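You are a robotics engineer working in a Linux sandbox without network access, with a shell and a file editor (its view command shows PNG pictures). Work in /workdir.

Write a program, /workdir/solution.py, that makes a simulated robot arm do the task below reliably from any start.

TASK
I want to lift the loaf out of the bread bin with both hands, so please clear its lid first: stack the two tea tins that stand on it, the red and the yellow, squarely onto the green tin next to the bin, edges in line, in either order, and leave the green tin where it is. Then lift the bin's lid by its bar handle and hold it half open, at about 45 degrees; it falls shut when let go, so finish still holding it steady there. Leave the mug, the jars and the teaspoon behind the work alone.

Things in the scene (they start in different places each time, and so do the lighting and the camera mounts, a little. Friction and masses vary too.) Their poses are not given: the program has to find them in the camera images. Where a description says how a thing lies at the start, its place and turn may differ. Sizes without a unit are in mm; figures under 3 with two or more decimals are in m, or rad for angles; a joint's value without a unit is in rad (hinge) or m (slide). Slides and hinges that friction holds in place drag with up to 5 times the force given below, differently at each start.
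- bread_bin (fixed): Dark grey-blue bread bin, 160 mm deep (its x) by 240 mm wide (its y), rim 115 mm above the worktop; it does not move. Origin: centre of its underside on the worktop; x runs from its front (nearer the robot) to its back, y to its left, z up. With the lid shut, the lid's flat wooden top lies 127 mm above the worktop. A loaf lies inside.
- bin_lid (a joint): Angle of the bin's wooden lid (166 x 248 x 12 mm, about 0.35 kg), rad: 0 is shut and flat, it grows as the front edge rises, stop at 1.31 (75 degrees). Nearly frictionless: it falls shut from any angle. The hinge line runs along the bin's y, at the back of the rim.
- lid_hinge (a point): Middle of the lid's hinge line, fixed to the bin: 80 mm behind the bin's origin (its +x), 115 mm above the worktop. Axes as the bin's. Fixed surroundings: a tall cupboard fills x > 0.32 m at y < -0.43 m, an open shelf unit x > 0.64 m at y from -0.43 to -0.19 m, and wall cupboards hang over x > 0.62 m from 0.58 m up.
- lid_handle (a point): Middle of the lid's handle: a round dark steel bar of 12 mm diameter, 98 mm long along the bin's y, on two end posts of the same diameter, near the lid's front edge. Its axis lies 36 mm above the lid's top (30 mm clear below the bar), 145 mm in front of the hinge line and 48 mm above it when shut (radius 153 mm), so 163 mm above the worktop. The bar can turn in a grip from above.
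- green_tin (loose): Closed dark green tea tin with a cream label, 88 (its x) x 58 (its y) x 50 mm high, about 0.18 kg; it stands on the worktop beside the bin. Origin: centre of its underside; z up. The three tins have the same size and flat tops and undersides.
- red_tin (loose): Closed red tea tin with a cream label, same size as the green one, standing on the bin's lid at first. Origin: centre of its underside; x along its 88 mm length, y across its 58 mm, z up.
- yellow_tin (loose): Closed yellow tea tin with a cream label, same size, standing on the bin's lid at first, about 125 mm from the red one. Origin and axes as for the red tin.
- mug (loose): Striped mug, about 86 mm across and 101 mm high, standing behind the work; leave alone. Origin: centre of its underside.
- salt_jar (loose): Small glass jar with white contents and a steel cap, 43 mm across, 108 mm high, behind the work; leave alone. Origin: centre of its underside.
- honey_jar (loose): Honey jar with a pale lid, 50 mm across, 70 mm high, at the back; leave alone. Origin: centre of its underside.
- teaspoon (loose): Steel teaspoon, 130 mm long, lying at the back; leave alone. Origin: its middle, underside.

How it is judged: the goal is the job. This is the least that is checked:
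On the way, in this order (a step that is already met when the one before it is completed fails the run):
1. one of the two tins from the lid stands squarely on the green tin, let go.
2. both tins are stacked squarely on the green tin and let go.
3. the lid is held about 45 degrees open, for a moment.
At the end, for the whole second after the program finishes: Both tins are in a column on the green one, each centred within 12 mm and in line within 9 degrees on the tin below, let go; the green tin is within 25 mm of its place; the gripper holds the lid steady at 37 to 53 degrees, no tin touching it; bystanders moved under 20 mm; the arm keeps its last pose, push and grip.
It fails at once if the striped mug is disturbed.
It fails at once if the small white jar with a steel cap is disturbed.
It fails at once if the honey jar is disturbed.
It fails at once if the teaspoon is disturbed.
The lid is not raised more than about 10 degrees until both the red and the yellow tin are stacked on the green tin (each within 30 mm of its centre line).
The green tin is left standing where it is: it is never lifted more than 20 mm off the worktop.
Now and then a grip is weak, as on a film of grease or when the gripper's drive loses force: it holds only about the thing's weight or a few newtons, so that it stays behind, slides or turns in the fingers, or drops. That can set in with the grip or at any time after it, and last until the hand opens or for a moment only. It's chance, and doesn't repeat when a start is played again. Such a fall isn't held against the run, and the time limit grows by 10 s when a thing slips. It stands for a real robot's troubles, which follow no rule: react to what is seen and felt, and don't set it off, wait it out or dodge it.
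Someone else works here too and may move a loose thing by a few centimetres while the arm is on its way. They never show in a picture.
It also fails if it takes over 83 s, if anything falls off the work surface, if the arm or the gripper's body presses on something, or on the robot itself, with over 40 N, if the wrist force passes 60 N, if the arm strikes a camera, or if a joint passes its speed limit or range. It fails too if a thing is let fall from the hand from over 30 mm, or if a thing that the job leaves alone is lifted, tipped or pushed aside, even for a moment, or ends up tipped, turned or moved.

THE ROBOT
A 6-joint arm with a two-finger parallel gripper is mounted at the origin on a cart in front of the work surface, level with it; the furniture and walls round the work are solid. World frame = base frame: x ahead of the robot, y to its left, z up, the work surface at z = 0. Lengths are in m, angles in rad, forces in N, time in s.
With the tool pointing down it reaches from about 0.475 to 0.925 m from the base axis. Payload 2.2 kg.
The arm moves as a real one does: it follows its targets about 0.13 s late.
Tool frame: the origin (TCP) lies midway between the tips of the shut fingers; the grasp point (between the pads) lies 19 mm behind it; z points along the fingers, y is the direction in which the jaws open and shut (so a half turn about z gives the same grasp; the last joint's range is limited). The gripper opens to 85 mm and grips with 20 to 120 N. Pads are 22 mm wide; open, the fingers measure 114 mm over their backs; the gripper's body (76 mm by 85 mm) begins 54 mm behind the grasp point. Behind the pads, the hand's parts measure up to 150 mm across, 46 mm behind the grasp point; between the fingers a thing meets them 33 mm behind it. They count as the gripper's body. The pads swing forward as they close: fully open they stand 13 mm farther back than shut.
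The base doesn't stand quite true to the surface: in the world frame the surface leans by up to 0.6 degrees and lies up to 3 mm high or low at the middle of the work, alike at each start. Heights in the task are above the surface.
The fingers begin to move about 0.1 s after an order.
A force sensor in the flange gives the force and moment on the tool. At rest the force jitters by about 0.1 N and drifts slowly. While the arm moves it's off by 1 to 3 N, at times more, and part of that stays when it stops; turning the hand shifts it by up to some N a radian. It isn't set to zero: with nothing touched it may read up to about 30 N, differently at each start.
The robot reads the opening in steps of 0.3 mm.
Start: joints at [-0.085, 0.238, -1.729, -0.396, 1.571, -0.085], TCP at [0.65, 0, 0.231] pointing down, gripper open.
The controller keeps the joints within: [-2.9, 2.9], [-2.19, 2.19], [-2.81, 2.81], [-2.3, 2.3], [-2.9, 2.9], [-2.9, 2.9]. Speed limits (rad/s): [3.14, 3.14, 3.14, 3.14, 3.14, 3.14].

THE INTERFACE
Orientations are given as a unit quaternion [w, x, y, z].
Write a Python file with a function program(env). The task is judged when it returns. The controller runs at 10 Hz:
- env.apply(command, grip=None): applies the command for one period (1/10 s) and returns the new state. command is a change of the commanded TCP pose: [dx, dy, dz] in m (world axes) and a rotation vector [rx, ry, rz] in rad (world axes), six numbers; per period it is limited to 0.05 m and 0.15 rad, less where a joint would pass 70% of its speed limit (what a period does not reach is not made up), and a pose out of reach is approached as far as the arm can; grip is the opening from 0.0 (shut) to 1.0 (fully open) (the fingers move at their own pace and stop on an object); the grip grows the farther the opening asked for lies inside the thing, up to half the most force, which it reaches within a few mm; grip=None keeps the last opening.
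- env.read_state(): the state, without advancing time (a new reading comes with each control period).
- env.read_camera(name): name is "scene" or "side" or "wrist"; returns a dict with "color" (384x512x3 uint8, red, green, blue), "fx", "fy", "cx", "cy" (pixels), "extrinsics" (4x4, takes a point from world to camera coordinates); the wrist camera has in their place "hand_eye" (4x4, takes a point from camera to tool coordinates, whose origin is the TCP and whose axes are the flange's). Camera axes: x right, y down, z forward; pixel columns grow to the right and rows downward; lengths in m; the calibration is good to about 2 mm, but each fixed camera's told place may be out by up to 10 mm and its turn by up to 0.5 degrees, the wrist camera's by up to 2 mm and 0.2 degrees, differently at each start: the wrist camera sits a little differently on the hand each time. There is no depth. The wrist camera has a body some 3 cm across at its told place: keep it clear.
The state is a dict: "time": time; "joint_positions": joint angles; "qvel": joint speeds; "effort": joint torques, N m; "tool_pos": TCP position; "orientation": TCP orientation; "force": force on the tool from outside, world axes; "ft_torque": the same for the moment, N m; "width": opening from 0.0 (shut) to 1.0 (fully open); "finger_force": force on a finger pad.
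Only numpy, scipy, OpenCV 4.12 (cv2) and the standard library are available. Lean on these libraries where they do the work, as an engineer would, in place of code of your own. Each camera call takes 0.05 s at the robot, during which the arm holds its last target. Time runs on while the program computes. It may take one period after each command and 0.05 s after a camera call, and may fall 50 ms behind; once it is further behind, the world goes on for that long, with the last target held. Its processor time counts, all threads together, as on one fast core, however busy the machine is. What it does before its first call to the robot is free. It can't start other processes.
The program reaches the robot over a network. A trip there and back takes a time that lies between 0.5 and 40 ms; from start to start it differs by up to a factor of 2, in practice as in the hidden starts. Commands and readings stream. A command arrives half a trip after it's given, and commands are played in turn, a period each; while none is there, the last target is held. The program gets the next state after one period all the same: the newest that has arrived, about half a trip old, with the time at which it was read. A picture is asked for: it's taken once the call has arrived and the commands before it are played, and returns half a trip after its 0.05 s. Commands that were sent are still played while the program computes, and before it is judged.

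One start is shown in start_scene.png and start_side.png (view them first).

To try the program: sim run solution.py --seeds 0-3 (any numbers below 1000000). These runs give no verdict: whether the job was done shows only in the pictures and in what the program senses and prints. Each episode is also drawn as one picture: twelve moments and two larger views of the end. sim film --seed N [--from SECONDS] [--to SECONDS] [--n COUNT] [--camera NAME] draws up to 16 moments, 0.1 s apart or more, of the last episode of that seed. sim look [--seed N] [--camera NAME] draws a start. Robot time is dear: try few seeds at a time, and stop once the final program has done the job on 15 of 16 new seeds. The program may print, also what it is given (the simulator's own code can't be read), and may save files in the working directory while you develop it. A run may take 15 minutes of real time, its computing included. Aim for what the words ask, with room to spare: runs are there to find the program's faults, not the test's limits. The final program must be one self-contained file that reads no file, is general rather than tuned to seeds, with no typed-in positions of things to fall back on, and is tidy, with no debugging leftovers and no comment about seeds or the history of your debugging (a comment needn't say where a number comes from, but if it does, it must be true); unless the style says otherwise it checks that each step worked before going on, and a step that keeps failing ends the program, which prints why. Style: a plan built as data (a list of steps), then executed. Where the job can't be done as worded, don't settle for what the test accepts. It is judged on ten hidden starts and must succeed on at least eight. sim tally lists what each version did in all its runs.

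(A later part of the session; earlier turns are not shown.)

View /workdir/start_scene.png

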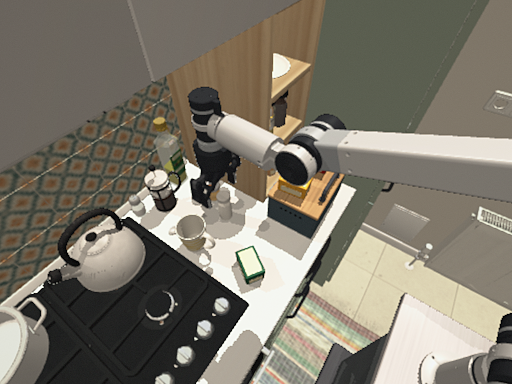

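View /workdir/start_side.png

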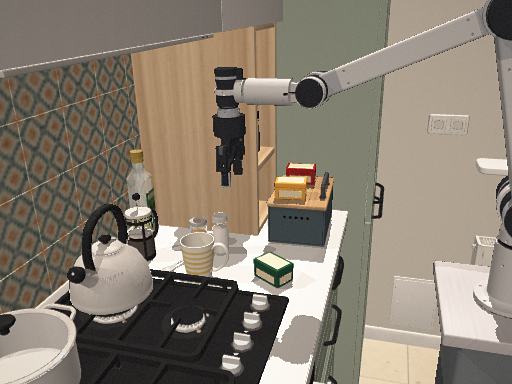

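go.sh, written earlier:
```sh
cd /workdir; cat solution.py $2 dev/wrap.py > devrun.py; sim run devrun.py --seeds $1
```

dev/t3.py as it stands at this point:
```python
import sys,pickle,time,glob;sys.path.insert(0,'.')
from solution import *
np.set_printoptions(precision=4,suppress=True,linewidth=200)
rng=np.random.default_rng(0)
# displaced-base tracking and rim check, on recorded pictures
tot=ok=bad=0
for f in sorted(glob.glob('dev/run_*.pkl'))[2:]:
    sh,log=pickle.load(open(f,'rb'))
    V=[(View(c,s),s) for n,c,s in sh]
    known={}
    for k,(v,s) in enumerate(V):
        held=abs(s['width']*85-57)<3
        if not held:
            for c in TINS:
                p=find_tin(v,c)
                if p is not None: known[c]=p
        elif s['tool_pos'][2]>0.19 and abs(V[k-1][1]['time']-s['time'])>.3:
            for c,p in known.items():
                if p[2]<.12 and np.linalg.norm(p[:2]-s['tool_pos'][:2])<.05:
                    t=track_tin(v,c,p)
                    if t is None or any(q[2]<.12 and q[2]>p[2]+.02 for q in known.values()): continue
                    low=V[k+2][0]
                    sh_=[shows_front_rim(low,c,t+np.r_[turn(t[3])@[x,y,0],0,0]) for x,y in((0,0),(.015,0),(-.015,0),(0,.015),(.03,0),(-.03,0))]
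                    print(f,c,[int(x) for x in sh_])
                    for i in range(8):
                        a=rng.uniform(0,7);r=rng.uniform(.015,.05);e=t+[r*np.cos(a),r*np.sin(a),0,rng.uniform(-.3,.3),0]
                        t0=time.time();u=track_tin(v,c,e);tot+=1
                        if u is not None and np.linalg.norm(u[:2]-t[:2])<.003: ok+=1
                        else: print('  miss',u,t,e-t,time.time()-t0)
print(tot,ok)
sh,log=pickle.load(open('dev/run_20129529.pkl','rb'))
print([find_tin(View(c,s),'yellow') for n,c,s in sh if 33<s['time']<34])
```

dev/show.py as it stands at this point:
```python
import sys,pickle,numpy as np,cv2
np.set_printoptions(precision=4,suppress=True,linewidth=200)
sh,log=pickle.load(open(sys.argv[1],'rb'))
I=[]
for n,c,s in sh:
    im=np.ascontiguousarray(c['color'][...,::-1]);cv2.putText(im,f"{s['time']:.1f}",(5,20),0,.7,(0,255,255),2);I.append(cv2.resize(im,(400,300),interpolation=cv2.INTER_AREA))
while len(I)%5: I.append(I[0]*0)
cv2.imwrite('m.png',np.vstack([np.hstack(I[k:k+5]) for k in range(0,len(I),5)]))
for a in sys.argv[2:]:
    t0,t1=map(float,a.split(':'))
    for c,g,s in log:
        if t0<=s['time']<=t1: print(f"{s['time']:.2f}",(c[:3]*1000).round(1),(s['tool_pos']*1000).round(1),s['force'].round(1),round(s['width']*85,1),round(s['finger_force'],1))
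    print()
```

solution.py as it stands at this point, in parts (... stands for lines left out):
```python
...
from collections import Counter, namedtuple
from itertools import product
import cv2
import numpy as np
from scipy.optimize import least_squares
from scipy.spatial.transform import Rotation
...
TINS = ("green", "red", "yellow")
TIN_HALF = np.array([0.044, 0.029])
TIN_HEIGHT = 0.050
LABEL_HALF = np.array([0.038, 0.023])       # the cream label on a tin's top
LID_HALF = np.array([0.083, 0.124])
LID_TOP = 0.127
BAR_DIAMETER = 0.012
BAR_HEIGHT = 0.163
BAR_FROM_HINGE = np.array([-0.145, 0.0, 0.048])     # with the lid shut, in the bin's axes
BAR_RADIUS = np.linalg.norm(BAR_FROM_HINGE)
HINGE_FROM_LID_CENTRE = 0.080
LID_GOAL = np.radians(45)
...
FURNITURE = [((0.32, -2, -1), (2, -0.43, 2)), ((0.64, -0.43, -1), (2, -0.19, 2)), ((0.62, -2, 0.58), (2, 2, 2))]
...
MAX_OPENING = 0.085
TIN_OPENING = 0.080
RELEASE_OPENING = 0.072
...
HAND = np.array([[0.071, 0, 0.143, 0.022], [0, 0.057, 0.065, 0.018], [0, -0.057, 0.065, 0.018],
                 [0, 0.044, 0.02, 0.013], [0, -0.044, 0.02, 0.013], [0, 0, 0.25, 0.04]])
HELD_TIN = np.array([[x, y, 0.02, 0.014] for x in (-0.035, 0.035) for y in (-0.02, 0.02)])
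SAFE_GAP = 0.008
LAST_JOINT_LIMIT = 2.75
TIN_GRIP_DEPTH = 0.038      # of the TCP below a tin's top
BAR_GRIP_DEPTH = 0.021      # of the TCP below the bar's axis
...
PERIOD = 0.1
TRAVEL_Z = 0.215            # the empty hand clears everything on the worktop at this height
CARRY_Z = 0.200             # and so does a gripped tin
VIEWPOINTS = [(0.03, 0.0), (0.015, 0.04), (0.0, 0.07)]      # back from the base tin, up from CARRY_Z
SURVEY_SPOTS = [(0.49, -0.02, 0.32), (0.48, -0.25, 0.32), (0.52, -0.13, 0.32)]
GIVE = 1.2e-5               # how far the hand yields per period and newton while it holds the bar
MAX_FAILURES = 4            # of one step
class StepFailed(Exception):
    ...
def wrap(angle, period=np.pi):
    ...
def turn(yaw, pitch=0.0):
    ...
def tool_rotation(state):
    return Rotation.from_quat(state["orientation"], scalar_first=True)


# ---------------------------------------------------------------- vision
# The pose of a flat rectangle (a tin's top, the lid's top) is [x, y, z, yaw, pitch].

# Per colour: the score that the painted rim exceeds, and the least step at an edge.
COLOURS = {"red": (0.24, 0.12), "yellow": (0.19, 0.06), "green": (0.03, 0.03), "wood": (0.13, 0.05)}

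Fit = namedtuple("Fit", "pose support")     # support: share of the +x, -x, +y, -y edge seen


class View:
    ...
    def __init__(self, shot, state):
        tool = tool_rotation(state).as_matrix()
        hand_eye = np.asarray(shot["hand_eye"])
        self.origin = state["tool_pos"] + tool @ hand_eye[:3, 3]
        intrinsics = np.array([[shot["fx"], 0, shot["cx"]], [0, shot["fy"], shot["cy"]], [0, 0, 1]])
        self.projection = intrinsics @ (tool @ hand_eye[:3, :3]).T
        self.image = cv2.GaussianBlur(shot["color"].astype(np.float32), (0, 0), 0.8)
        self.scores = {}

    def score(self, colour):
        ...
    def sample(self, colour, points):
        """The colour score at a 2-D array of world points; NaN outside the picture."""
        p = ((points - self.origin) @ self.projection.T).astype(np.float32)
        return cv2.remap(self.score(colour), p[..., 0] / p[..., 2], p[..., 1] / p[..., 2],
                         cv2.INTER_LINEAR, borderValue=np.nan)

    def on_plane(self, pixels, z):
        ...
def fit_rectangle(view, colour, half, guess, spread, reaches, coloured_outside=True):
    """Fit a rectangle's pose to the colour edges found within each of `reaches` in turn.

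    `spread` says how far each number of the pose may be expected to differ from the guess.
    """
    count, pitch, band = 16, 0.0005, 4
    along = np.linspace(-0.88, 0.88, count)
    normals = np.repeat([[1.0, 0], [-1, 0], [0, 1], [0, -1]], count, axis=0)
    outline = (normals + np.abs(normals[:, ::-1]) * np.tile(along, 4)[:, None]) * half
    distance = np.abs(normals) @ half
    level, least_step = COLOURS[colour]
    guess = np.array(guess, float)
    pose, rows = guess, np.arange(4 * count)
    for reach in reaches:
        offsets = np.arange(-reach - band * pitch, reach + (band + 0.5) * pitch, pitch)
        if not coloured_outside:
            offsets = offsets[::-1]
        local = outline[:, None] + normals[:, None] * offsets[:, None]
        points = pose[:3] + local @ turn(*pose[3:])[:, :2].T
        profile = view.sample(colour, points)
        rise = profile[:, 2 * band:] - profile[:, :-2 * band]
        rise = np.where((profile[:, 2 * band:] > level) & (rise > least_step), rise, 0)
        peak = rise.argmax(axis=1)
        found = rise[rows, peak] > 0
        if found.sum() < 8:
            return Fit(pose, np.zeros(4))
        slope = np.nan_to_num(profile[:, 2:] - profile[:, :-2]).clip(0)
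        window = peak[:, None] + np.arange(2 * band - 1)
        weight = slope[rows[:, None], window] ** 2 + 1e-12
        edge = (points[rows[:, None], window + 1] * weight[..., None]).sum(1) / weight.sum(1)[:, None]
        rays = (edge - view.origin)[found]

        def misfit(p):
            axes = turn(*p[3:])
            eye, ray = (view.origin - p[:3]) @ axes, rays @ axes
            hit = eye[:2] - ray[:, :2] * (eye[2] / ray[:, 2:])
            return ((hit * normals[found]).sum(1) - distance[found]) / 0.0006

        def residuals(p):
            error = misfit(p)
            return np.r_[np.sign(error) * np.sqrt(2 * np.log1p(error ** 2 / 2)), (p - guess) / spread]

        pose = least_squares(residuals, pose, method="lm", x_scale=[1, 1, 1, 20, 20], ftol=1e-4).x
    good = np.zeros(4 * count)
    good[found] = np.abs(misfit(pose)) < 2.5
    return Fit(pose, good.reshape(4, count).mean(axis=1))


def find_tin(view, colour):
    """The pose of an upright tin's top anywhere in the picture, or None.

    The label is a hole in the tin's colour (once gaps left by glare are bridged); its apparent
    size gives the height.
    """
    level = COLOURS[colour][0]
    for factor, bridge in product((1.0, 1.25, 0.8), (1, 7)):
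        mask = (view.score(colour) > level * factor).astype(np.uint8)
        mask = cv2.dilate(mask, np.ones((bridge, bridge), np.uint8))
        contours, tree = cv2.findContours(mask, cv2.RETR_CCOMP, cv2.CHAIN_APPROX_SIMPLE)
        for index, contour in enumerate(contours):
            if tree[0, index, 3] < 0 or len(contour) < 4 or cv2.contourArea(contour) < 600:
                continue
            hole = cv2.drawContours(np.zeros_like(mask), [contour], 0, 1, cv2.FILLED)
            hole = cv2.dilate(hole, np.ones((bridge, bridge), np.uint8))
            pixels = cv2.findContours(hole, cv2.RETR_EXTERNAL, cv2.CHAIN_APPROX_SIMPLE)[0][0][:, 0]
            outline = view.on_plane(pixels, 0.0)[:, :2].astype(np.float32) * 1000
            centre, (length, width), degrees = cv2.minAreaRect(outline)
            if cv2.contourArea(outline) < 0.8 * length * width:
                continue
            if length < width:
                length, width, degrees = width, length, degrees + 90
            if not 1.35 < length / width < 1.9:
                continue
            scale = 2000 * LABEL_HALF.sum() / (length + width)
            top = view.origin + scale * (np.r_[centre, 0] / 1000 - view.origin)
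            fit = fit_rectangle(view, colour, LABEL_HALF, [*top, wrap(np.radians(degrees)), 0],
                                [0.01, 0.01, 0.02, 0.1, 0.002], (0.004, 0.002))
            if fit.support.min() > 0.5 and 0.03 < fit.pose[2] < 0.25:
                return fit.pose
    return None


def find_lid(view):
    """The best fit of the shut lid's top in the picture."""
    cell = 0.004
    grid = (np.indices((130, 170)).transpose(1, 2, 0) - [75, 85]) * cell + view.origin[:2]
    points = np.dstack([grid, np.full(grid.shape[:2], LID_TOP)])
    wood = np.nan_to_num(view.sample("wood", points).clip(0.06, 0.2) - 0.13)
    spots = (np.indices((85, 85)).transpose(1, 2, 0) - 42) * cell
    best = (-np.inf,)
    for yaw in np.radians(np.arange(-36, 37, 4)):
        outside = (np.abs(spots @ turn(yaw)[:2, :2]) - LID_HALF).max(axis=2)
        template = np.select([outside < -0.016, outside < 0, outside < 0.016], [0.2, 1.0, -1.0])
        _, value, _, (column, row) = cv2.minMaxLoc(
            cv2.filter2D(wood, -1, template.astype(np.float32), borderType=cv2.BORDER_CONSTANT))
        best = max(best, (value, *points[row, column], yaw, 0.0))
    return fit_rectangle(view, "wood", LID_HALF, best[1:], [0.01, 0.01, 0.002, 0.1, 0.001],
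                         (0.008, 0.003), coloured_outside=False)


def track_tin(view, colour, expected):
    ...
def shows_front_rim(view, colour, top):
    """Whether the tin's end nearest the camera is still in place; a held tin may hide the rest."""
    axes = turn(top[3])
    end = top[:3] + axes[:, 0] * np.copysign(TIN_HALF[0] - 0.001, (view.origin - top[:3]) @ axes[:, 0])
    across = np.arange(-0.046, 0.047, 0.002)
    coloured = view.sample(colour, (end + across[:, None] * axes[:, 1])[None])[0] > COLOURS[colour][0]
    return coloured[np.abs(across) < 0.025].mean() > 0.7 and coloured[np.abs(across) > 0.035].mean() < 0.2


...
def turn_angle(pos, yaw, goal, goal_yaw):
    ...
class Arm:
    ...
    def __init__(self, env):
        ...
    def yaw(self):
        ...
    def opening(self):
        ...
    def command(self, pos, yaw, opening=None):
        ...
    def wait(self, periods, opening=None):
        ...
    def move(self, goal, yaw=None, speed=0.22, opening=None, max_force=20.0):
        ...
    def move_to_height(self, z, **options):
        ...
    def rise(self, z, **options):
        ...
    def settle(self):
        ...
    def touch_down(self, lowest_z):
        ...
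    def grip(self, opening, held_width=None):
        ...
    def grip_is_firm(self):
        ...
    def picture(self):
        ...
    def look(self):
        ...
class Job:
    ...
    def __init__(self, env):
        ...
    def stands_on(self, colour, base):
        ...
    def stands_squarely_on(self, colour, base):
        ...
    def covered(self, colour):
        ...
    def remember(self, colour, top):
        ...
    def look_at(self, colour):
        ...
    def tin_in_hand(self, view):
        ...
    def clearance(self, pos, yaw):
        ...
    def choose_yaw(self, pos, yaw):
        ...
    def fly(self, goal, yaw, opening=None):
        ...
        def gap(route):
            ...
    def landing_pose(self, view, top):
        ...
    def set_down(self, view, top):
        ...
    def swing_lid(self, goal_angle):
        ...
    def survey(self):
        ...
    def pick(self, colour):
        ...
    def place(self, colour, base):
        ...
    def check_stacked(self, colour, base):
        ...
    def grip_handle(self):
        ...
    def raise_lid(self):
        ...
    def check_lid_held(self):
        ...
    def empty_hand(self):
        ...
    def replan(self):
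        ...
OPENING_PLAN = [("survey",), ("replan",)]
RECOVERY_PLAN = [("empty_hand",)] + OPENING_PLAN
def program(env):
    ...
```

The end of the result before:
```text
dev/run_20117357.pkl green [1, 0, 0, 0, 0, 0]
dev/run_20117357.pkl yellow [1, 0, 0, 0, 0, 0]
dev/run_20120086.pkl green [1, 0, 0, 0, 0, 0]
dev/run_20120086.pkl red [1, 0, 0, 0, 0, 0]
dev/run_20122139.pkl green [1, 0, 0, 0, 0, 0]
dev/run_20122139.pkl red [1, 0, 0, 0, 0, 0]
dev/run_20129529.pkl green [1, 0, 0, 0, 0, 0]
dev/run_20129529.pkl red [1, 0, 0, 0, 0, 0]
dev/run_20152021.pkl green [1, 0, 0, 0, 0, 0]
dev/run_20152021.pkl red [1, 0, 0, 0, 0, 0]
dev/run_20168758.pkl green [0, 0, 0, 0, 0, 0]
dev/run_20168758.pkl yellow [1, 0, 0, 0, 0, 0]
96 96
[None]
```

```bash
cd /workdir; cat > dev/t4.py <<'E'
import sys,pickle,time,glob;sys.path.insert(0,'.')
from solution import *
np.set_printoptions(precision=3,suppress=True,linewidth=200)
out=[]
for f,t0,c,lo,hi in (('dev/run_20129529.pkl',33.4,'yellow',0,.3),('dev/run_20168758.pkl',22.1,'green',-.05,.1),('dev/run_20168758.pkl',20.6,'green',-.05,.1)):
    sh,log=pickle.load(open(f,'rb'))
    n,cam,s=min(sh,key=lambda x:abs(x[2]['time']-t0));v=View(cam,s)
    sc=cv2.applyColorMap(np.clip((v.score(c)-lo)/(hi-lo)*255,0,255).astype(np.uint8),cv2.COLORMAP_TURBO)
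    out.append(cv2.resize(np.vstack([cam['color'][90:290,130:380,::-1],sc[90:290,130:380]]),None,fx=2.5,fy=2.5,interpolation=0))
    if c=='yellow': print(track_tin(v,c,np.array([.564,-.268,.15,.14,0])))
cv2.imwrite('m.png',np.hstack(out))
E
python3 dev/t4.py
```

View /workdir/m.png

```text
[ 0.565 -0.269  0.149  0.138 -0.   ]
```

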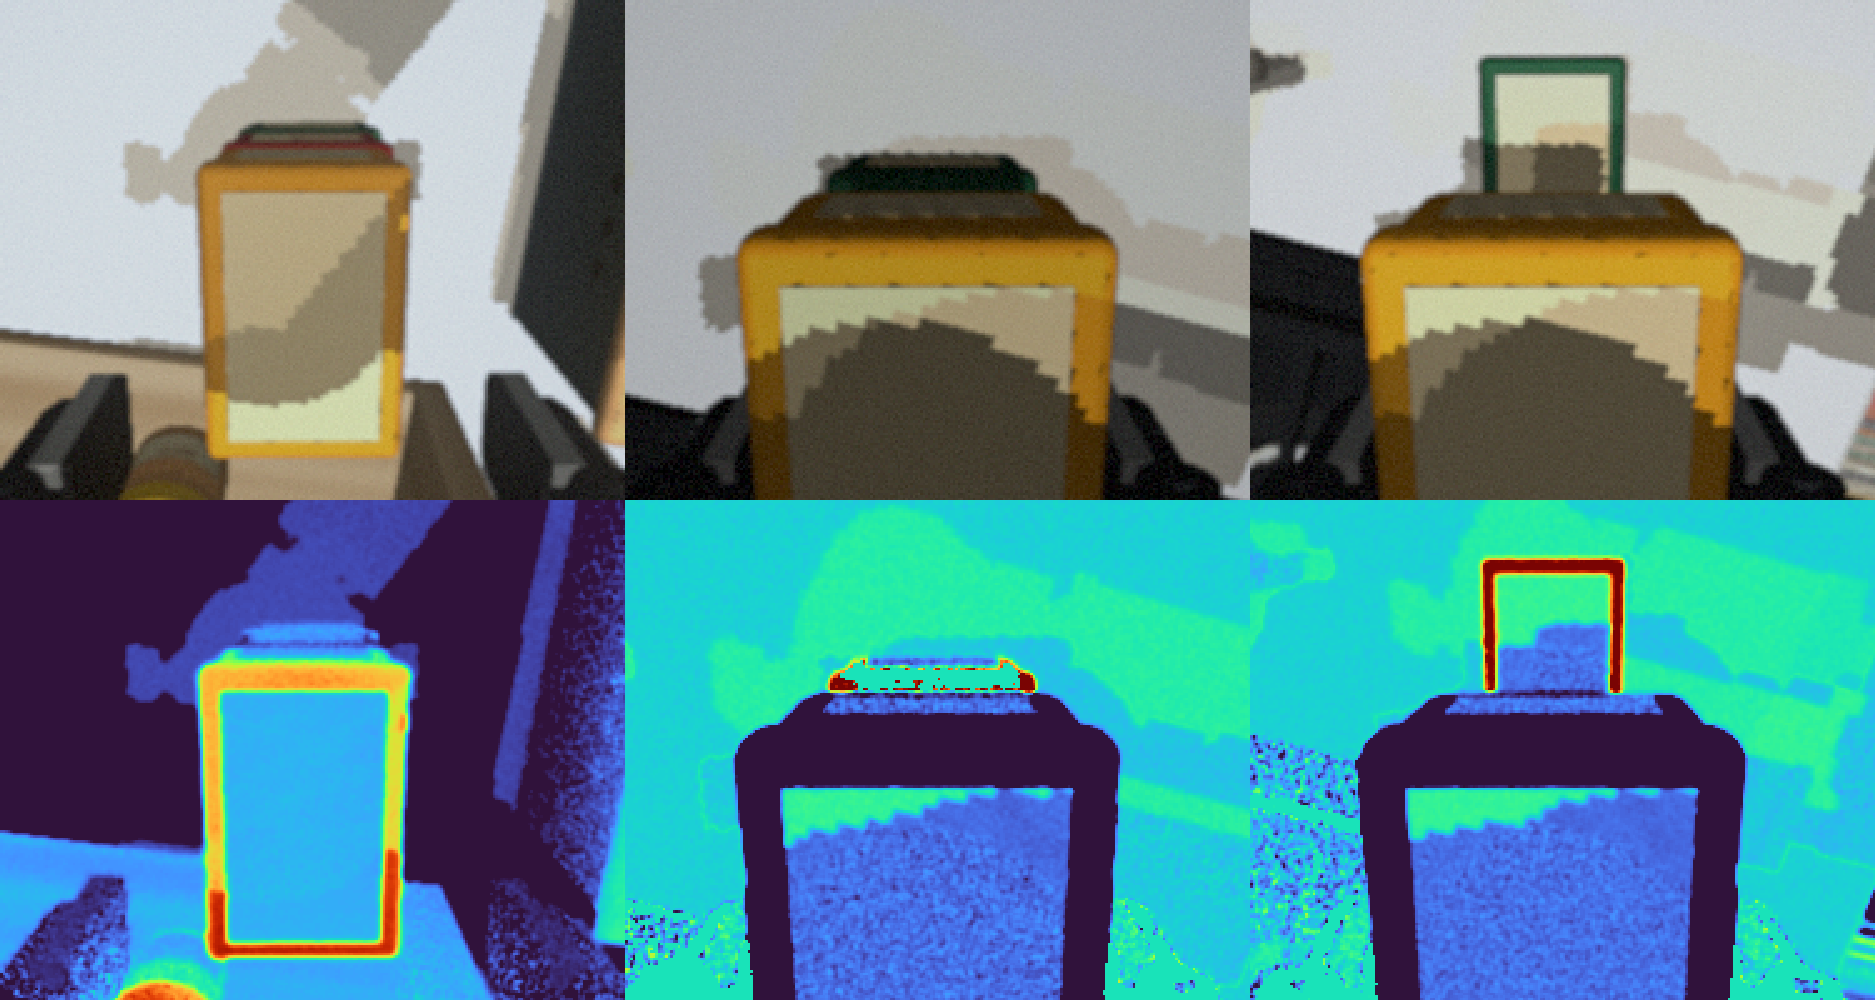

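```bash
cd /workdir; python3 - <<'E'
s=open('solution.py').read()
def rep(a,b):
    global s
    assert s.count(a)==1,(s.count(a),a)
    s=s.replace(a,b)
def between(a,b,new):
    global s
    i=s.index(a);j=s.index(b,i);s=s[:i]+new+s[j:]
between("# Per colour:","Fit = ",'''# excess: how much of the colour a pixel has; level: the score that a thing of the colour
# exceeds; step: the least rise of the score across its edge.
Colour = namedtuple("Colour", "excess level step")
COLOURS = {"red": Colour(lambda r, g, b: r - 2 * g + b, 0.10, 0.10),
           "yellow": Colour(lambda r, g, b: np.minimum(r, g) - b, 0.14, 0.05),
           "green": Colour(lambda r, g, b: g - np.maximum(r, b), 0.03, 0.03),
           "wood": Colour(lambda r, g, b: r - b, 0.13, 0.05)}

''')
between("        self.image = cv2","        p = ((points",'''        self.channels = cv2.split(cv2.GaussianBlur(shot["color"].astype(np.float32), (0, 0), 0.8))
        self.brightness = sum(self.channels)
        self.scores = {}

    def score(self, colour):
        """How much each pixel has the colour, as a ratio that shadows hardly change."""
        if colour not in self.scores:
            self.scores[colour] = COLOURS[colour].excess(*self.channels) / (self.brightness + 30)
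        return self.scores[colour]

    def sample(self, image, points):
        """The image's values at a 2-D array of world points; NaN outside the picture."""
''')
rep("cv2.remap(self.score(colour),","cv2.remap(image,")
rep("level, least_step = COLOURS[colour]","_, level, least_step = COLOURS[colour]")
rep("profile = view.sample(colour, points)","profile = view.sample(view.score(colour), points)")
rep('''        found = rise[rows, peak] > 0
''','''        inside = peak if coloured_outside else peak + 2 * band
        lit = view.sample(view.brightness, points)[rows, inside] > 65      # not the black fingers
        found = (rise[rows, peak] > 0) & lit
''')
rep("level = COLOURS[colour][0]","level = COLOURS[colour].level")
rep("product((1.0, 1.25, 0.8), (1, 7))","product((1.3, 1.0, 1.7), (1, 7))")
rep('view.sample("wood", points)','view.sample(view.score("wood"), points)')
rep('''    coloured = view.sample(colour, (end + across[:, None] * axes[:, 1])[None])[0] > COLOURS[colour][0]
''','''    line = end + across[:, None] * axes[:, 1]
    coloured = view.sample(view.score(colour), line[None])[0] > COLOURS[colour].level
''')
open('solution.py','w').write(s)
E
python3 dev/t3.py
cat > dev/t5.py <<'E'
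import sys,pickle,time,glob;sys.path.insert(0,'.')
from solution import *
np.set_printoptions(precision=3,suppress=True,linewidth=220)
for f in sorted(glob.glob('dev/run_*.pkl')):
    sh,log=pickle.load(open(f,'rb')); print(f); T=0
    for n,c,s in sh:
        if abs(s['width']*85-57)<3: continue
        t0=time.time();v=View(c,s); r=[(k,find_tin(v,k)) for k in TINS];T=max(T,time.time()-t0)
        print(f"  {s['time']:.1f}",*[f"{k} {p[:4]}" for k,p in r if p is not None])
    print('  max time',T)
E
python3 dev/t5.py
```

```text
dev/run_20117357.pkl green [1, 0, 0, 0, 0, 0]
dev/run_20117357.pkl yellow [1, 0, 0, 0, 0, 0]
dev/run_20120086.pkl green [1, 0, 0, 0, 0, 0]
dev/run_20120086.pkl red [1, 0, 0, 0, 0, 0]
dev/run_20122139.pkl green [1, 0, 0, 0, 0, 0]
dev/run_20122139.pkl red [1, 0, 0, 0, 0, 0]
dev/run_20129529.pkl green [1, 0, 0, 0, 0, 0]
dev/run_20129529.pkl red [1, 0, 0, 0, 0, 0]
dev/run_20152021.pkl green [1, 0, 0, 0, 0, 0]
dev/run_20152021.pkl red [1, 0, 0, 0, 0, 0]
dev/run_20168758.pkl green [1, 0, 0, 0, 0, 0]
dev/run_20168758.pkl yellow [1, 0, 0, 0, 0, 0]
96 96
[array([ 0.5654, -0.2686,  0.149 ,  0.1405, -0.0005])]
dev/run_19950529.pkl
  2.1 green [ 0.492 -0.247  0.057 -0.962] red [0.552 0.021 0.179 0.011] yellow [ 0.529 -0.102  0.178  0.011]
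  3.4 green [ 0.491 -0.249  0.056 -0.961] red [0.551 0.021 0.179 0.01 ] yellow [ 0.528 -0.102  0.178  0.01 ]
  13.5 yellow [ 0.494 -0.249  0.102 -0.963]
  15.8 red [0.551 0.021 0.178 0.01 ]
  25.1 red [ 0.497 -0.251  0.154 -0.96 ]
  26.9
  max time 0.015508651733398438
dev/run_19951253.pkl
  2.1 green [ 0.585  0.003  0.054 -0.532] yellow [ 0.522 -0.216  0.178 -0.022]
  3.6 green [ 0.585  0.001  0.055 -0.53 ] red [ 0.542 -0.341  0.18   0.039] yellow [ 0.522 -0.214  0.178 -0.022]
  5.2 green [ 0.585  0.002  0.053 -0.53 ] red [ 0.542 -0.342  0.18   0.038] yellow [ 0.521 -0.214  0.178 -0.019]
  16.2 yellow [ 0.588  0.005  0.098 -0.532]
  20.1 red [ 0.546 -0.344  0.181  0.039]
  31.3 red [ 0.592  0.007  0.15  -0.534]
  33.6
  max time 0.013670921325683594
dev/run_20117357.pkl
  1.7 green [ 0.452 -0.283  0.059  1.33 ] red [0.536 0.032 0.18  0.017] yellow [ 0.525 -0.092  0.177 -0.108]
  3.0 green [ 0.452 -0.285  0.057  1.333] red [0.536 0.032 0.179 0.015] yellow [ 0.524 -0.091  0.178 -0.107]
  13.2 yellow [ 0.452 -0.287  0.103  1.343]
  16.6 red [0.536 0.031 0.178 0.016]
  26.3 red [ 0.454 -0.284  0.154  1.348]
  28.6
  max time 0.013383150100708008
dev/run_20120086.pkl
  1.7 green [0.487 0.087 0.052 1.085] red [ 0.532 -0.11   0.178 -0.034] yellow [ 0.529 -0.232  0.176 -0.048]
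  3.0 green [0.487 0.088 0.05  1.092] red [ 0.531 -0.109  0.178 -0.036] yellow [ 0.528 -0.232  0.177 -0.049]
  12.9 red [0.488 0.09  0.099 1.101]
  15.3 yellow [ 0.529 -0.23   0.177 -0.05 ]
  24.9 yellow [0.489 0.091 0.147 1.103]
  26.9
  max time 0.013380289077758789
dev/run_20122139.pkl
  1.7 green [ 0.498 -0.05   0.055  0.678] red [ 0.537 -0.2    0.183  0.191]
  3.2 green [ 0.497 -0.048  0.047  0.675] red [ 0.537 -0.202  0.18   0.192] yellow [ 0.546 -0.325  0.18   0.131]
  4.6 green [ 0.497 -0.05   0.05   0.677] red [ 0.536 -0.202  0.18   0.189]
  14.2 red [ 0.501 -0.05   0.102  0.679]
  19.3 yellow [ 0.551 -0.324  0.179  0.132]
  31.6 yellow [ 0.504 -0.05   0.149  0.678]
  33.4
  max time 0.011049985885620117
dev/run_20129529.pkl
  1.7 green [ 0.564 -0.266  0.05   0.147] red [ 0.54  -0.107  0.176  0.086] yellow [ 0.535  0.02   0.172 -0.013]
  3.0 green [ 0.563 -0.267  0.05   0.145] red [ 0.54  -0.107  0.177  0.085] yellow [ 0.534  0.021  0.174 -0.015]
  16.1 red [ 0.565 -0.268  0.101  0.144]
  20.6 yellow [ 0.534  0.019  0.174 -0.014]
  33.4 yellow [ 0.565 -0.269  0.149  0.14 ]
  38.0 yellow [ 0.564 -0.269  0.148  0.138]
  39.5
  max time 0.013304710388183594
dev/run_20152021.pkl
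  1.7 green [ 0.487 -0.293  0.057 -0.9  ] red [ 0.543 -0.099  0.18  -0.173] yellow [ 0.536  0.017  0.176 -0.162]
  3.0 green [ 0.487 -0.294  0.057 -0.898] red [ 0.543 -0.099  0.18  -0.173]
  12.7 red [ 0.489 -0.297  0.105 -0.897]
  15.2 yellow [ 0.534  0.017  0.177 -0.161]
  24.8 yellow [ 0.492 -0.299  0.153 -0.896]
  26.7
  max time 0.013703584671020508
dev/run_20168758.pkl
  1.7 green [ 0.591  0.043  0.052 -1.297] yellow [ 0.521 -0.194  0.18   0.266]
  3.2 red [ 0.534 -0.319  0.182 -0.018] yellow [ 0.521 -0.193  0.178  0.264]
  4.7 yellow [ 0.52  -0.194  0.179  0.265]
  11.9 red [ 0.535 -0.319  0.182 -0.017] yellow [ 0.524 -0.193  0.178  0.267]
  13.4 green [ 0.591  0.043  0.053 -1.296] yellow [ 0.524 -0.194  0.179  0.268]
  14.8 yellow [ 0.523 -0.194  0.178  0.266]
  25.7 yellow [ 0.594  0.043  0.098 -1.301]
  29.2 red [ 0.534 -0.319  0.182 -0.019]
  39.9 red [ 0.596  0.041  0.151 -1.303]
  42.1
  max time 0.014166116714477539
```

```bash
cd /workdir; cat > dev/f1.py <<'E'

_done=set()
def _once(k):
    if k in _done: return False
    _done.add(k); print('INJECT',k); return True
_pick,_place,_lp,_cl=Job.pick,Job.place,Job.landing_pose,Job.check_lid_held
def pick(s,c):
    if _once('stale tin'): s.tins[c]=s.tins[c]+[.02,-.025,0,.2,0]
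    return _pick(s,c)
def place(s,c,b):
    if b=='green' and _once('stale green'): s.tins[b]=s.tins[b]+[.03,.015,0,.2,0]
    if b!='green' and _once('put back'): raise StepFailed('injected')
    return _place(s,c,b)
def cl(s):
    if _once('lid'): raise StepFailed('injected')
    return _cl(s)
Job.pick,Job.place,Job.check_lid_held=pick,place,cl
E
cat > dev/f2.py <<'E'

_done=set()
def _once(k):
    if k in _done: return False
    _done.add(k); print('INJECT',k); return True
_sd=Job.set_down
def sd(s,v,top):
    if top[2]<.12 and _once('misplace'): top=top+[.008,.008,0,.15,0]
    return _sd(s,v,top)
Job.set_down=sd
_cmd=Arm.command
def cmd(s,pos,yaw,opening=None):
    if s.held_width==BAR_DIAMETER and pos[2]>.155 and _once('let lid go'):
        s.held_width=None
        for i in range(4): _cmd(s,s.pos+[0,0,.003],yaw,.04)
        for i in range(4): _cmd(s,s.pos+[0,0,.006],yaw,.04)
        s.held_width=BAR_DIAMETER
        for i in range(8): _cmd(s,s.pos,yaw,0)
    return _cmd(s,pos,yaw,opening)
Arm.command=cmd
E
bash dev/go.sh 8 dev/f1.py | grep -v tin_in_hand; bash dev/go.sh 9 dev/f2.py| grep -v tin_in_hand;  bash dev/go.sh 10-13 | grep -v -e tin_in_hand -e find_lid
```

```text
seed 8: ran (82.23 s, 0.07 s of it while the program computed)
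  peaks (forces smoothed over 0.04 s; joint_speed as a share of its limit): {'wrist_N': 24.4, 'joint_speed': 0.43}
  printed:
           1.7 find_tin ['green'] [ 0.4729 -0.2933  0.0558 -0.0948 -0.0001]
           1.7 find_tin ['red'] [ 0.5305  0.0368  0.1771 -0.0376  0.    ]
           1.7 find_tin ['yellow'] [ 0.5332 -0.0809  0.1763 -0.0206  0.0001]
           1.7 find_lid [] Fit(pose=array([ 0.5148, -0.0233,  0.1264,  0.0563, -0.0003]), support=array([0.9375, 0.375 , 0.6875, 1.    ]))
      1.7 s  survey
      1.7 s  replan
    INJECT stale tin
           3.0 track_tin ['yellow'] [ 0.532  -0.08    0.177  -0.02    0.0003]
           4.3 find_tin ['yellow'] [ 0.5325 -0.0799  0.1771 -0.0197  0.0006]
           5.2 find_tin ['yellow'] [ 0.5321 -0.08    0.1773 -0.0205  0.0008]
      7.7 s  pick yellow
    INJECT stale green
           9.1 track_tin ['green'] [ 0.4729 -0.2944  0.0564 -0.0951 -0.0001]
           9.9 track_tin ['green'] [ 0.4727 -0.2946  0.0552 -0.0893 -0.0001]
     14.1 s  place yellow green
           15.2 find_tin ['yellow'] [ 0.4744 -0.2953  0.1022 -0.0908  0.0004]
     15.2 s  check_stacked yellow green
           17.8 find_tin ['red'] [ 0.5296  0.0369  0.1776 -0.0403  0.0002]
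           18.6 find_tin ['red'] [ 0.5295  0.0367  0.1776 -0.0414  0.0006]
     21.1 s  pick red
    INJECT put back
     21.1 s  place red yellow FAILED: injected
     28.8 s  empty_hand
           30.4 find_tin ['red'] [ 0.5317  0.0378  0.1775 -0.0456  0.    ]
           30.4 find_tin ['yellow'] [ 0.4748 -0.2965  0.1031 -0.0934  0.0002]
     30.4 s  survey
     30.4 s  replan
           31.8 find_tin ['red'] [ 0.5309  0.0379  0.1774 -0.0468  0.0001]
           32.7 find_tin ['red'] [ 0.5305  0.0379  0.1774 -0.0468  0.0006]
     35.3 s  pick red
           37.2 track_tin ['yellow'] [ 0.4749 -0.2955  0.1008 -0.0923  0.0002]
     40.5 s  place red yellow
           41.6 find_tin ['red'] [ 0.4771 -0.2963  0.1538 -0.0962  0.0001]
     41.6 s  check_stacked red yellow
           43.6 find_lid [] Fit(pose=array([ 0.5147, -0.0235,  0.1258,  0.0559, -0.0003]), support=array([0.9375, 0.375 , 0.875 , 1.    ]))
     51.7 s  grip_handle
     56.4 s  raise_lid
    INJECT lid
     56.4 s  check_lid_held FAILED: injected
     61.6 s  empty_hand
           65.5 find_tin ['red'] [ 0.4784 -0.2961  0.1571 -0.0965 -0.0003]
     65.5 s  survey
     65.5 s  replan
           67.0 find_lid [] Fit(pose=array([ 0.5148, -0.0235,  0.1259,  0.0563, -0.0003]), support=array([0.9375, 0.375 , 0.9375, 1.    ]))
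     75.1 s  grip_handle
     79.9 s  raise_lid
    The lid is held at 44 degrees.
     80.9 s  check_lid_held
    dev/run_20436022.pkl
seed 8 drawn, picture: /workdir/pics/film_11_8.png
1 run
seed 9: ran (78.52 s)
  peaks (forces smoothed over 0.04 s; joint_speed as a share of its limit): {'wrist_N': 16.61, 'joint_speed': 0.48}
  printed:
           1.7 find_tin ['green'] [ 0.495  -0.2903  0.055  -0.6038 -0.0002]
           1.7 find_tin ['red'] [ 0.5593 -0.0268  0.1761 -0.2588  0.    ]
           1.7 find_tin ['yellow'] [ 0.5273 -0.1542  0.1767 -0.1928 -0.0001]
           1.7 find_lid [] Fit(pose=array([ 0.5288, -0.0866,  0.1261, -0.2212, -0.0001]), support=array([1.    , 0.4375, 1.    , 0.875 ]))
      1.7 s  survey
      1.7 s  replan
           3.1 find_tin ['yellow'] [ 0.5258 -0.152   0.1771 -0.1899  0.0007]
           3.9 find_tin ['yellow'] [ 0.5254 -0.152   0.1774 -0.1914  0.0007]
      6.6 s  pick yellow
           7.8 track_tin ['green'] [ 0.4936 -0.2908  0.0525 -0.6037 -0.0002]
    INJECT misplace
     11.9 s  place yellow green
           13.0 find_tin ['yellow'] [ 0.5038 -0.2837  0.1007 -0.4593  0.0005]
     13.0 s  check_stacked yellow green FAILED: the yellow tin does not stand squarely on the green one
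     13.8 s  empty_hand
           15.4 find_tin ['yellow'] [ 0.5057 -0.2852  0.0987 -0.4575  0.    ]
           16.9 find_tin ['red'] [ 0.5594 -0.0265  0.1762 -0.2582  0.    ]
           16.9 find_tin ['yellow'] [ 0.506  -0.2861  0.1017 -0.4599 -0.0002]
     16.9 s  survey
     16.9 s  replan
           19.4 find_tin ['yellow'] [ 0.5036 -0.2837  0.1007 -0.4577  0.0005]
           20.3 find_tin ['yellow'] [ 0.5034 -0.2835  0.1018 -0.4592  0.0008]
     23.2 s  pick yellow
           24.0 track_tin ['green'] [ 0.4936 -0.2907  0.0514 -0.5979 -0.0002]
     27.9 s  place yellow green
           29.0 find_tin ['yellow'] [ 0.4951 -0.2913  0.1006 -0.6011  0.0005]
     29.0 s  check_stacked yellow green
           32.1 find_tin ['red'] [ 0.5576 -0.0262  0.1766 -0.2608  0.0005]
           33.4 find_tin ['red'] [ 0.5574 -0.0263  0.1771 -0.2595  0.0007]
     36.0 s  pick red
           37.5 track_tin ['yellow'] [ 0.4961 -0.2919  0.099  -0.5989  0.0005]
     40.8 s  place red yellow
           41.9 find_tin ['red'] [ 0.4981 -0.2929  0.1523 -0.6022  0.0005]
     41.9 s  check_stacked red yellow
           43.6 find_lid [] Fit(pose=array([ 0.5289, -0.0862,  0.1258, -0.2212, -0.0002]), support=array([1.    , 0.375 , 1.    , 0.9375]))
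     53.6 s  grip_handle
    INJECT let lid go
     55.7 s  raise_lid FAILED: nothing is between the fingers
     56.9 s  empty_hand
           60.4 find_tin ['red'] [ 0.4993 -0.2943  0.1526 -0.6032  0.    ]
     60.4 s  survey
     60.4 s  replan
           61.8 find_lid [] Fit(pose=array([ 0.5288, -0.0861,  0.1258, -0.2211, -0.0001]), support=array([1.    , 0.375 , 1.    , 0.9375]))
     72.0 s  grip_handle
     76.2 s  raise_lid
    The lid is held at 45 degrees.
     77.2 s  check_lid_held
    dev/run_20507308.pkl
seed 9 drawn, picture: /workdir/pics/film_12_9.png
1 run
seed 10: ran (44.13 s)
  peaks (forces smoothed over 0.04 s; joint_speed as a share of its limit): {'wrist_N': 23.09, 'joint_speed': 0.62}
  printed:
           1.7 find_tin ['green'] [ 0.5454 -0.2835  0.0565  1.4534  0.0002]
           1.7 find_tin ['red'] [ 0.5339  0.0295  0.1787  0.0522 -0.0001]
           1.7 find_tin ['yellow'] [ 0.5335 -0.0948  0.1752 -0.0638  0.    ]
      1.7 s  survey
      1.7 s  replan
           3.0 find_tin ['yellow'] [ 0.5327 -0.0941  0.1764 -0.0654  0.0007]
           3.8 find_tin ['yellow'] [ 0.5321 -0.0942  0.176  -0.0661  0.0007]
      6.3 s  pick yellow
           8.3 track_tin ['green'] [ 0.5448 -0.2903  0.0548  1.4585  0.0002]
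     12.6 s  place yellow green
           13.7 find_tin ['yellow'] [ 0.5461 -0.2898  0.101   1.464   0.0006]
     13.7 s  check_stacked yellow green
           16.6 find_tin ['red'] [0.5329 0.0294 0.1764 0.049  0.0003]
           17.5 find_tin ['red'] [0.5324 0.0292 0.1762 0.0489 0.0006]
     20.0 s  pick red
           21.9 track_tin ['yellow'] [ 0.5463 -0.2895  0.0991  1.4559  0.0006]
     25.2 s  place red yellow
           26.7 find_tin ['red'] [ 0.5474 -0.2859  0.1536  1.459   0.0005]
     26.7 s  check_stacked red yellow
     37.3 s  grip_handle
     41.8 s  raise_lid
    The lid is held at 45 degrees.
     42.8 s  check_lid_held
    dev/run_20553414.pkl
seed 11: ran (55.23 s)
  peaks (forces smoothed over 0.04 s; joint_speed as a share of its limit): {'wrist_N': 21.84, 'joint_speed': 0.43}
  printed:
           1.7 find_tin ['green'] [ 0.5027 -0.3163  0.0606  0.1785 -0.0005]
           1.7 find_tin ['red'] [ 0.5201 -0.1025  0.1818 -0.0477 -0.0002]
           1.7 find_tin ['yellow'] [ 0.5357  0.0215  0.1754 -0.0422  0.    ]
      1.7 s  survey
      1.7 s  replan
           3.0 find_tin ['red'] [ 0.5194 -0.1031  0.1789 -0.0482  0.0002]
           3.8 find_tin ['red'] [ 0.5189 -0.103   0.1781 -0.0492  0.0006]
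      6.3 s  pick red
           7.7 track_tin ['green'] [ 0.5019 -0.3216  0.058   0.1737 -0.0005]
     12.2 s  place red green
           13.3 find_tin ['red'] [ 0.5044 -0.3223  0.1041  0.1727  0.0001]
     13.3 s  check_stacked red green
           16.4 find_tin ['yellow'] [ 0.5344  0.0215  0.1754 -0.0473  0.0006]
           17.2 find_tin ['yellow'] [ 0.5342  0.0217  0.1755 -0.0466  0.0008]
     21.5 s  pick yellow FAILED: the grip on the yellow tin is weak
     22.3 s  empty_hand
           24.0 find_tin ['yellow'] [ 0.5364  0.0217  0.1754 -0.0503  0.0001]
           25.5 find_tin ['red'] [ 0.5055 -0.3212  0.11    0.1726 -0.0003]
     25.5 s  survey
     25.5 s  replan
           27.2 find_tin ['yellow'] [ 0.5352  0.0218  0.1754 -0.0505  0.0005]
           28.1 find_tin ['yellow'] [ 0.5349  0.0217  0.1754 -0.0507  0.0008]
     30.7 s  pick yellow
           32.7 track_tin ['red'] [ 0.5046 -0.3225  0.1069  0.1726 -0.0003]
     36.9 s  place yellow red
           38.0 find_tin ['yellow'] [ 0.5068 -0.3232  0.1516  0.1731  0.0004]
     38.0 s  check_stacked yellow red
     48.5 s  grip_handle
     52.9 s  raise_lid
    The lid is held at 45 degrees.
     53.9 s  check_lid_held
    dev/run_20570803.pkl
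seed 12: ran (48.88 s)
  peaks (forces smoothed over 0.04 s; joint_speed as a share of its limit): {'wrist_N': 23.36, 'joint_speed': 0.45}
  printed:
           1.7 find_tin ['green'] [ 0.5765  0.064   0.0534  0.8902 -0.0001]
           1.7 find_tin ['yellow'] [ 0.5482 -0.2302  0.1793  0.1554 -0.    ]
           3.2 find_tin ['red'] [ 0.5448 -0.352   0.1821  0.005  -0.    ]
           3.2 find_tin ['yellow'] [ 0.5486 -0.2285  0.1779  0.1538  0.    ]
      3.2 s  survey
      3.2 s  replan
           7.0 find_tin ['yellow'] [ 0.5496 -0.2296  0.1789  0.1542 -0.0004]
           7.8 find_tin ['yellow'] [ 0.5496 -0.2295  0.1793  0.1555 -0.0008]
     10.4 s  pick yellow
           15.1 track_tin ['green'] [ 0.5753  0.0637  0.0516  0.901  -0.0001]
     19.1 s  place yellow green
           20.2 find_tin ['yellow'] [0.5773 0.0648 0.0993 0.8982 0.0005]
     20.2 s  check_stacked yellow green
           23.4 find_tin ['red'] [ 0.5442 -0.3517  0.1821  0.0045  0.0002]
           24.3 find_tin ['red'] [ 0.5439 -0.3517  0.1817  0.0033  0.0004]
     26.8 s  pick red
           29.2 track_tin ['yellow'] [0.5774 0.0654 0.0975 0.8976 0.0005]
     32.5 s  place red yellow
           33.6 find_tin ['red'] [0.5793 0.0663 0.1516 0.9004 0.0004]
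     33.6 s  check_stacked red yellow
     42.3 s  grip_handle
     46.6 s  raise_lid
    The lid is held at 44 degrees.
     47.6 s  check_lid_held
    dev/run_20566153.pkl
seed 13: ran (70.86 s)
  peaks (forces smoothed over 0.04 s; joint_speed as a share of its limit): {'wrist_N': 22.44, 'joint_speed': 0.64}
  printed:
           1.7 find_tin ['green'] [ 0.4776  0.0428  0.0528 -1.357  -0.    ]
           1.7 find_tin ['red'] [ 0.5379 -0.2076  0.1825 -0.1766 -0.    ]
           3.2 find_tin ['green'] [ 0.4778  0.0421  0.0518 -1.3599 -0.001 ]
           3.2 find_tin ['red'] [ 0.5381 -0.2081  0.1799 -0.1764  0.    ]
           3.2 find_tin ['yellow'] [ 0.5254 -0.3262  0.1789 -0.0435 -0.    ]
      3.2 s  survey
      3.2 s  replan
           4.6 find_tin ['red'] [ 0.5366 -0.2079  0.1794 -0.1755  0.0003]
           5.5 find_tin ['red'] [ 0.5362 -0.2078  0.1796 -0.1778  0.0007]
      8.0 s  pick red
           10.6 track_tin ['green'] [ 0.4758  0.045   0.0506 -1.3628 -0.001 ]
     11.5 s  place red green FAILED: the hand met something on its way
     20.2 s  empty_hand
           22.3 find_tin ['green'] [ 0.4778  0.0424  0.0514 -1.36   -0.0011]
           22.3 find_tin ['red'] [ 0.5382 -0.2055  0.1799 -0.1743 -0.    ]
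           22.3 find_tin ['yellow'] [ 0.5255 -0.3263  0.1788 -0.0443  0.    ]
     22.3 s  survey
     22.3 s  replan
           23.6 find_tin ['red'] [ 0.5366 -0.2052  0.1792 -0.1747  0.0004]
           24.5 find_tin ['red'] [ 0.5363 -0.2051  0.1796 -0.1756  0.0008]
     28.8 s  pick red FAILED: the grip on the red tin is weak
     29.6 s  empty_hand
           31.4 find_tin ['green'] [ 0.4779  0.0421  0.0518 -1.3588 -0.0012]
           31.4 find_tin ['red'] [ 0.5377 -0.2051  0.1797 -0.1734 -0.    ]
           31.4 find_tin ['yellow'] [ 0.5255 -0.3263  0.1787 -0.046   0.    ]
     31.4 s  survey
     31.4 s  replan
           32.9 find_tin ['red'] [ 0.536  -0.2049  0.1792 -0.1759  0.0003]
           33.8 find_tin ['red'] [ 0.5357 -0.2048  0.1797 -0.176   0.0007]
     36.3 s  pick red
           38.1 track_tin ['green'] [ 0.4757  0.0453  0.0501 -1.3592 -0.0012]
     41.8 s  place red green
           42.8 find_tin ['red'] [ 0.4768  0.0456  0.0994 -1.3489  0.0002]
     42.8 s  check_stacked red green
           45.5 find_tin ['yellow'] [ 0.524  -0.3247  0.1794 -0.0466  0.0005]
           46.4 find_tin ['yellow'] [ 0.5238 -0.3247  0.1799 -0.0453  0.0009]
     48.9 s  pick yellow
           51.1 track_tin ['red'] [ 0.4771  0.045   0.0997 -1.3472  0.0002]
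     54.7 s  place yellow red
           55.8 find_tin ['yellow'] [ 0.4786  0.0451  0.1481 -1.347   0.0004]
     55.8 s  check_stacked yellow red
     64.2 s  grip_handle
     68.5 s  raise_lid
    The lid is held at 44 degrees.
     69.5 s  check_lid_held
    dev/run_20584232.pkl
seed 10 drawn, picture: /workdir/pics/film_16_10.png
seed 11 drawn, picture: /workdir/pics/film_16_11.png
seed 12 drawn, picture: /workdir/pics/film_16_12.png
seed 13 drawn, picture: /workdir/pics/film_16_13.png
4 run
```

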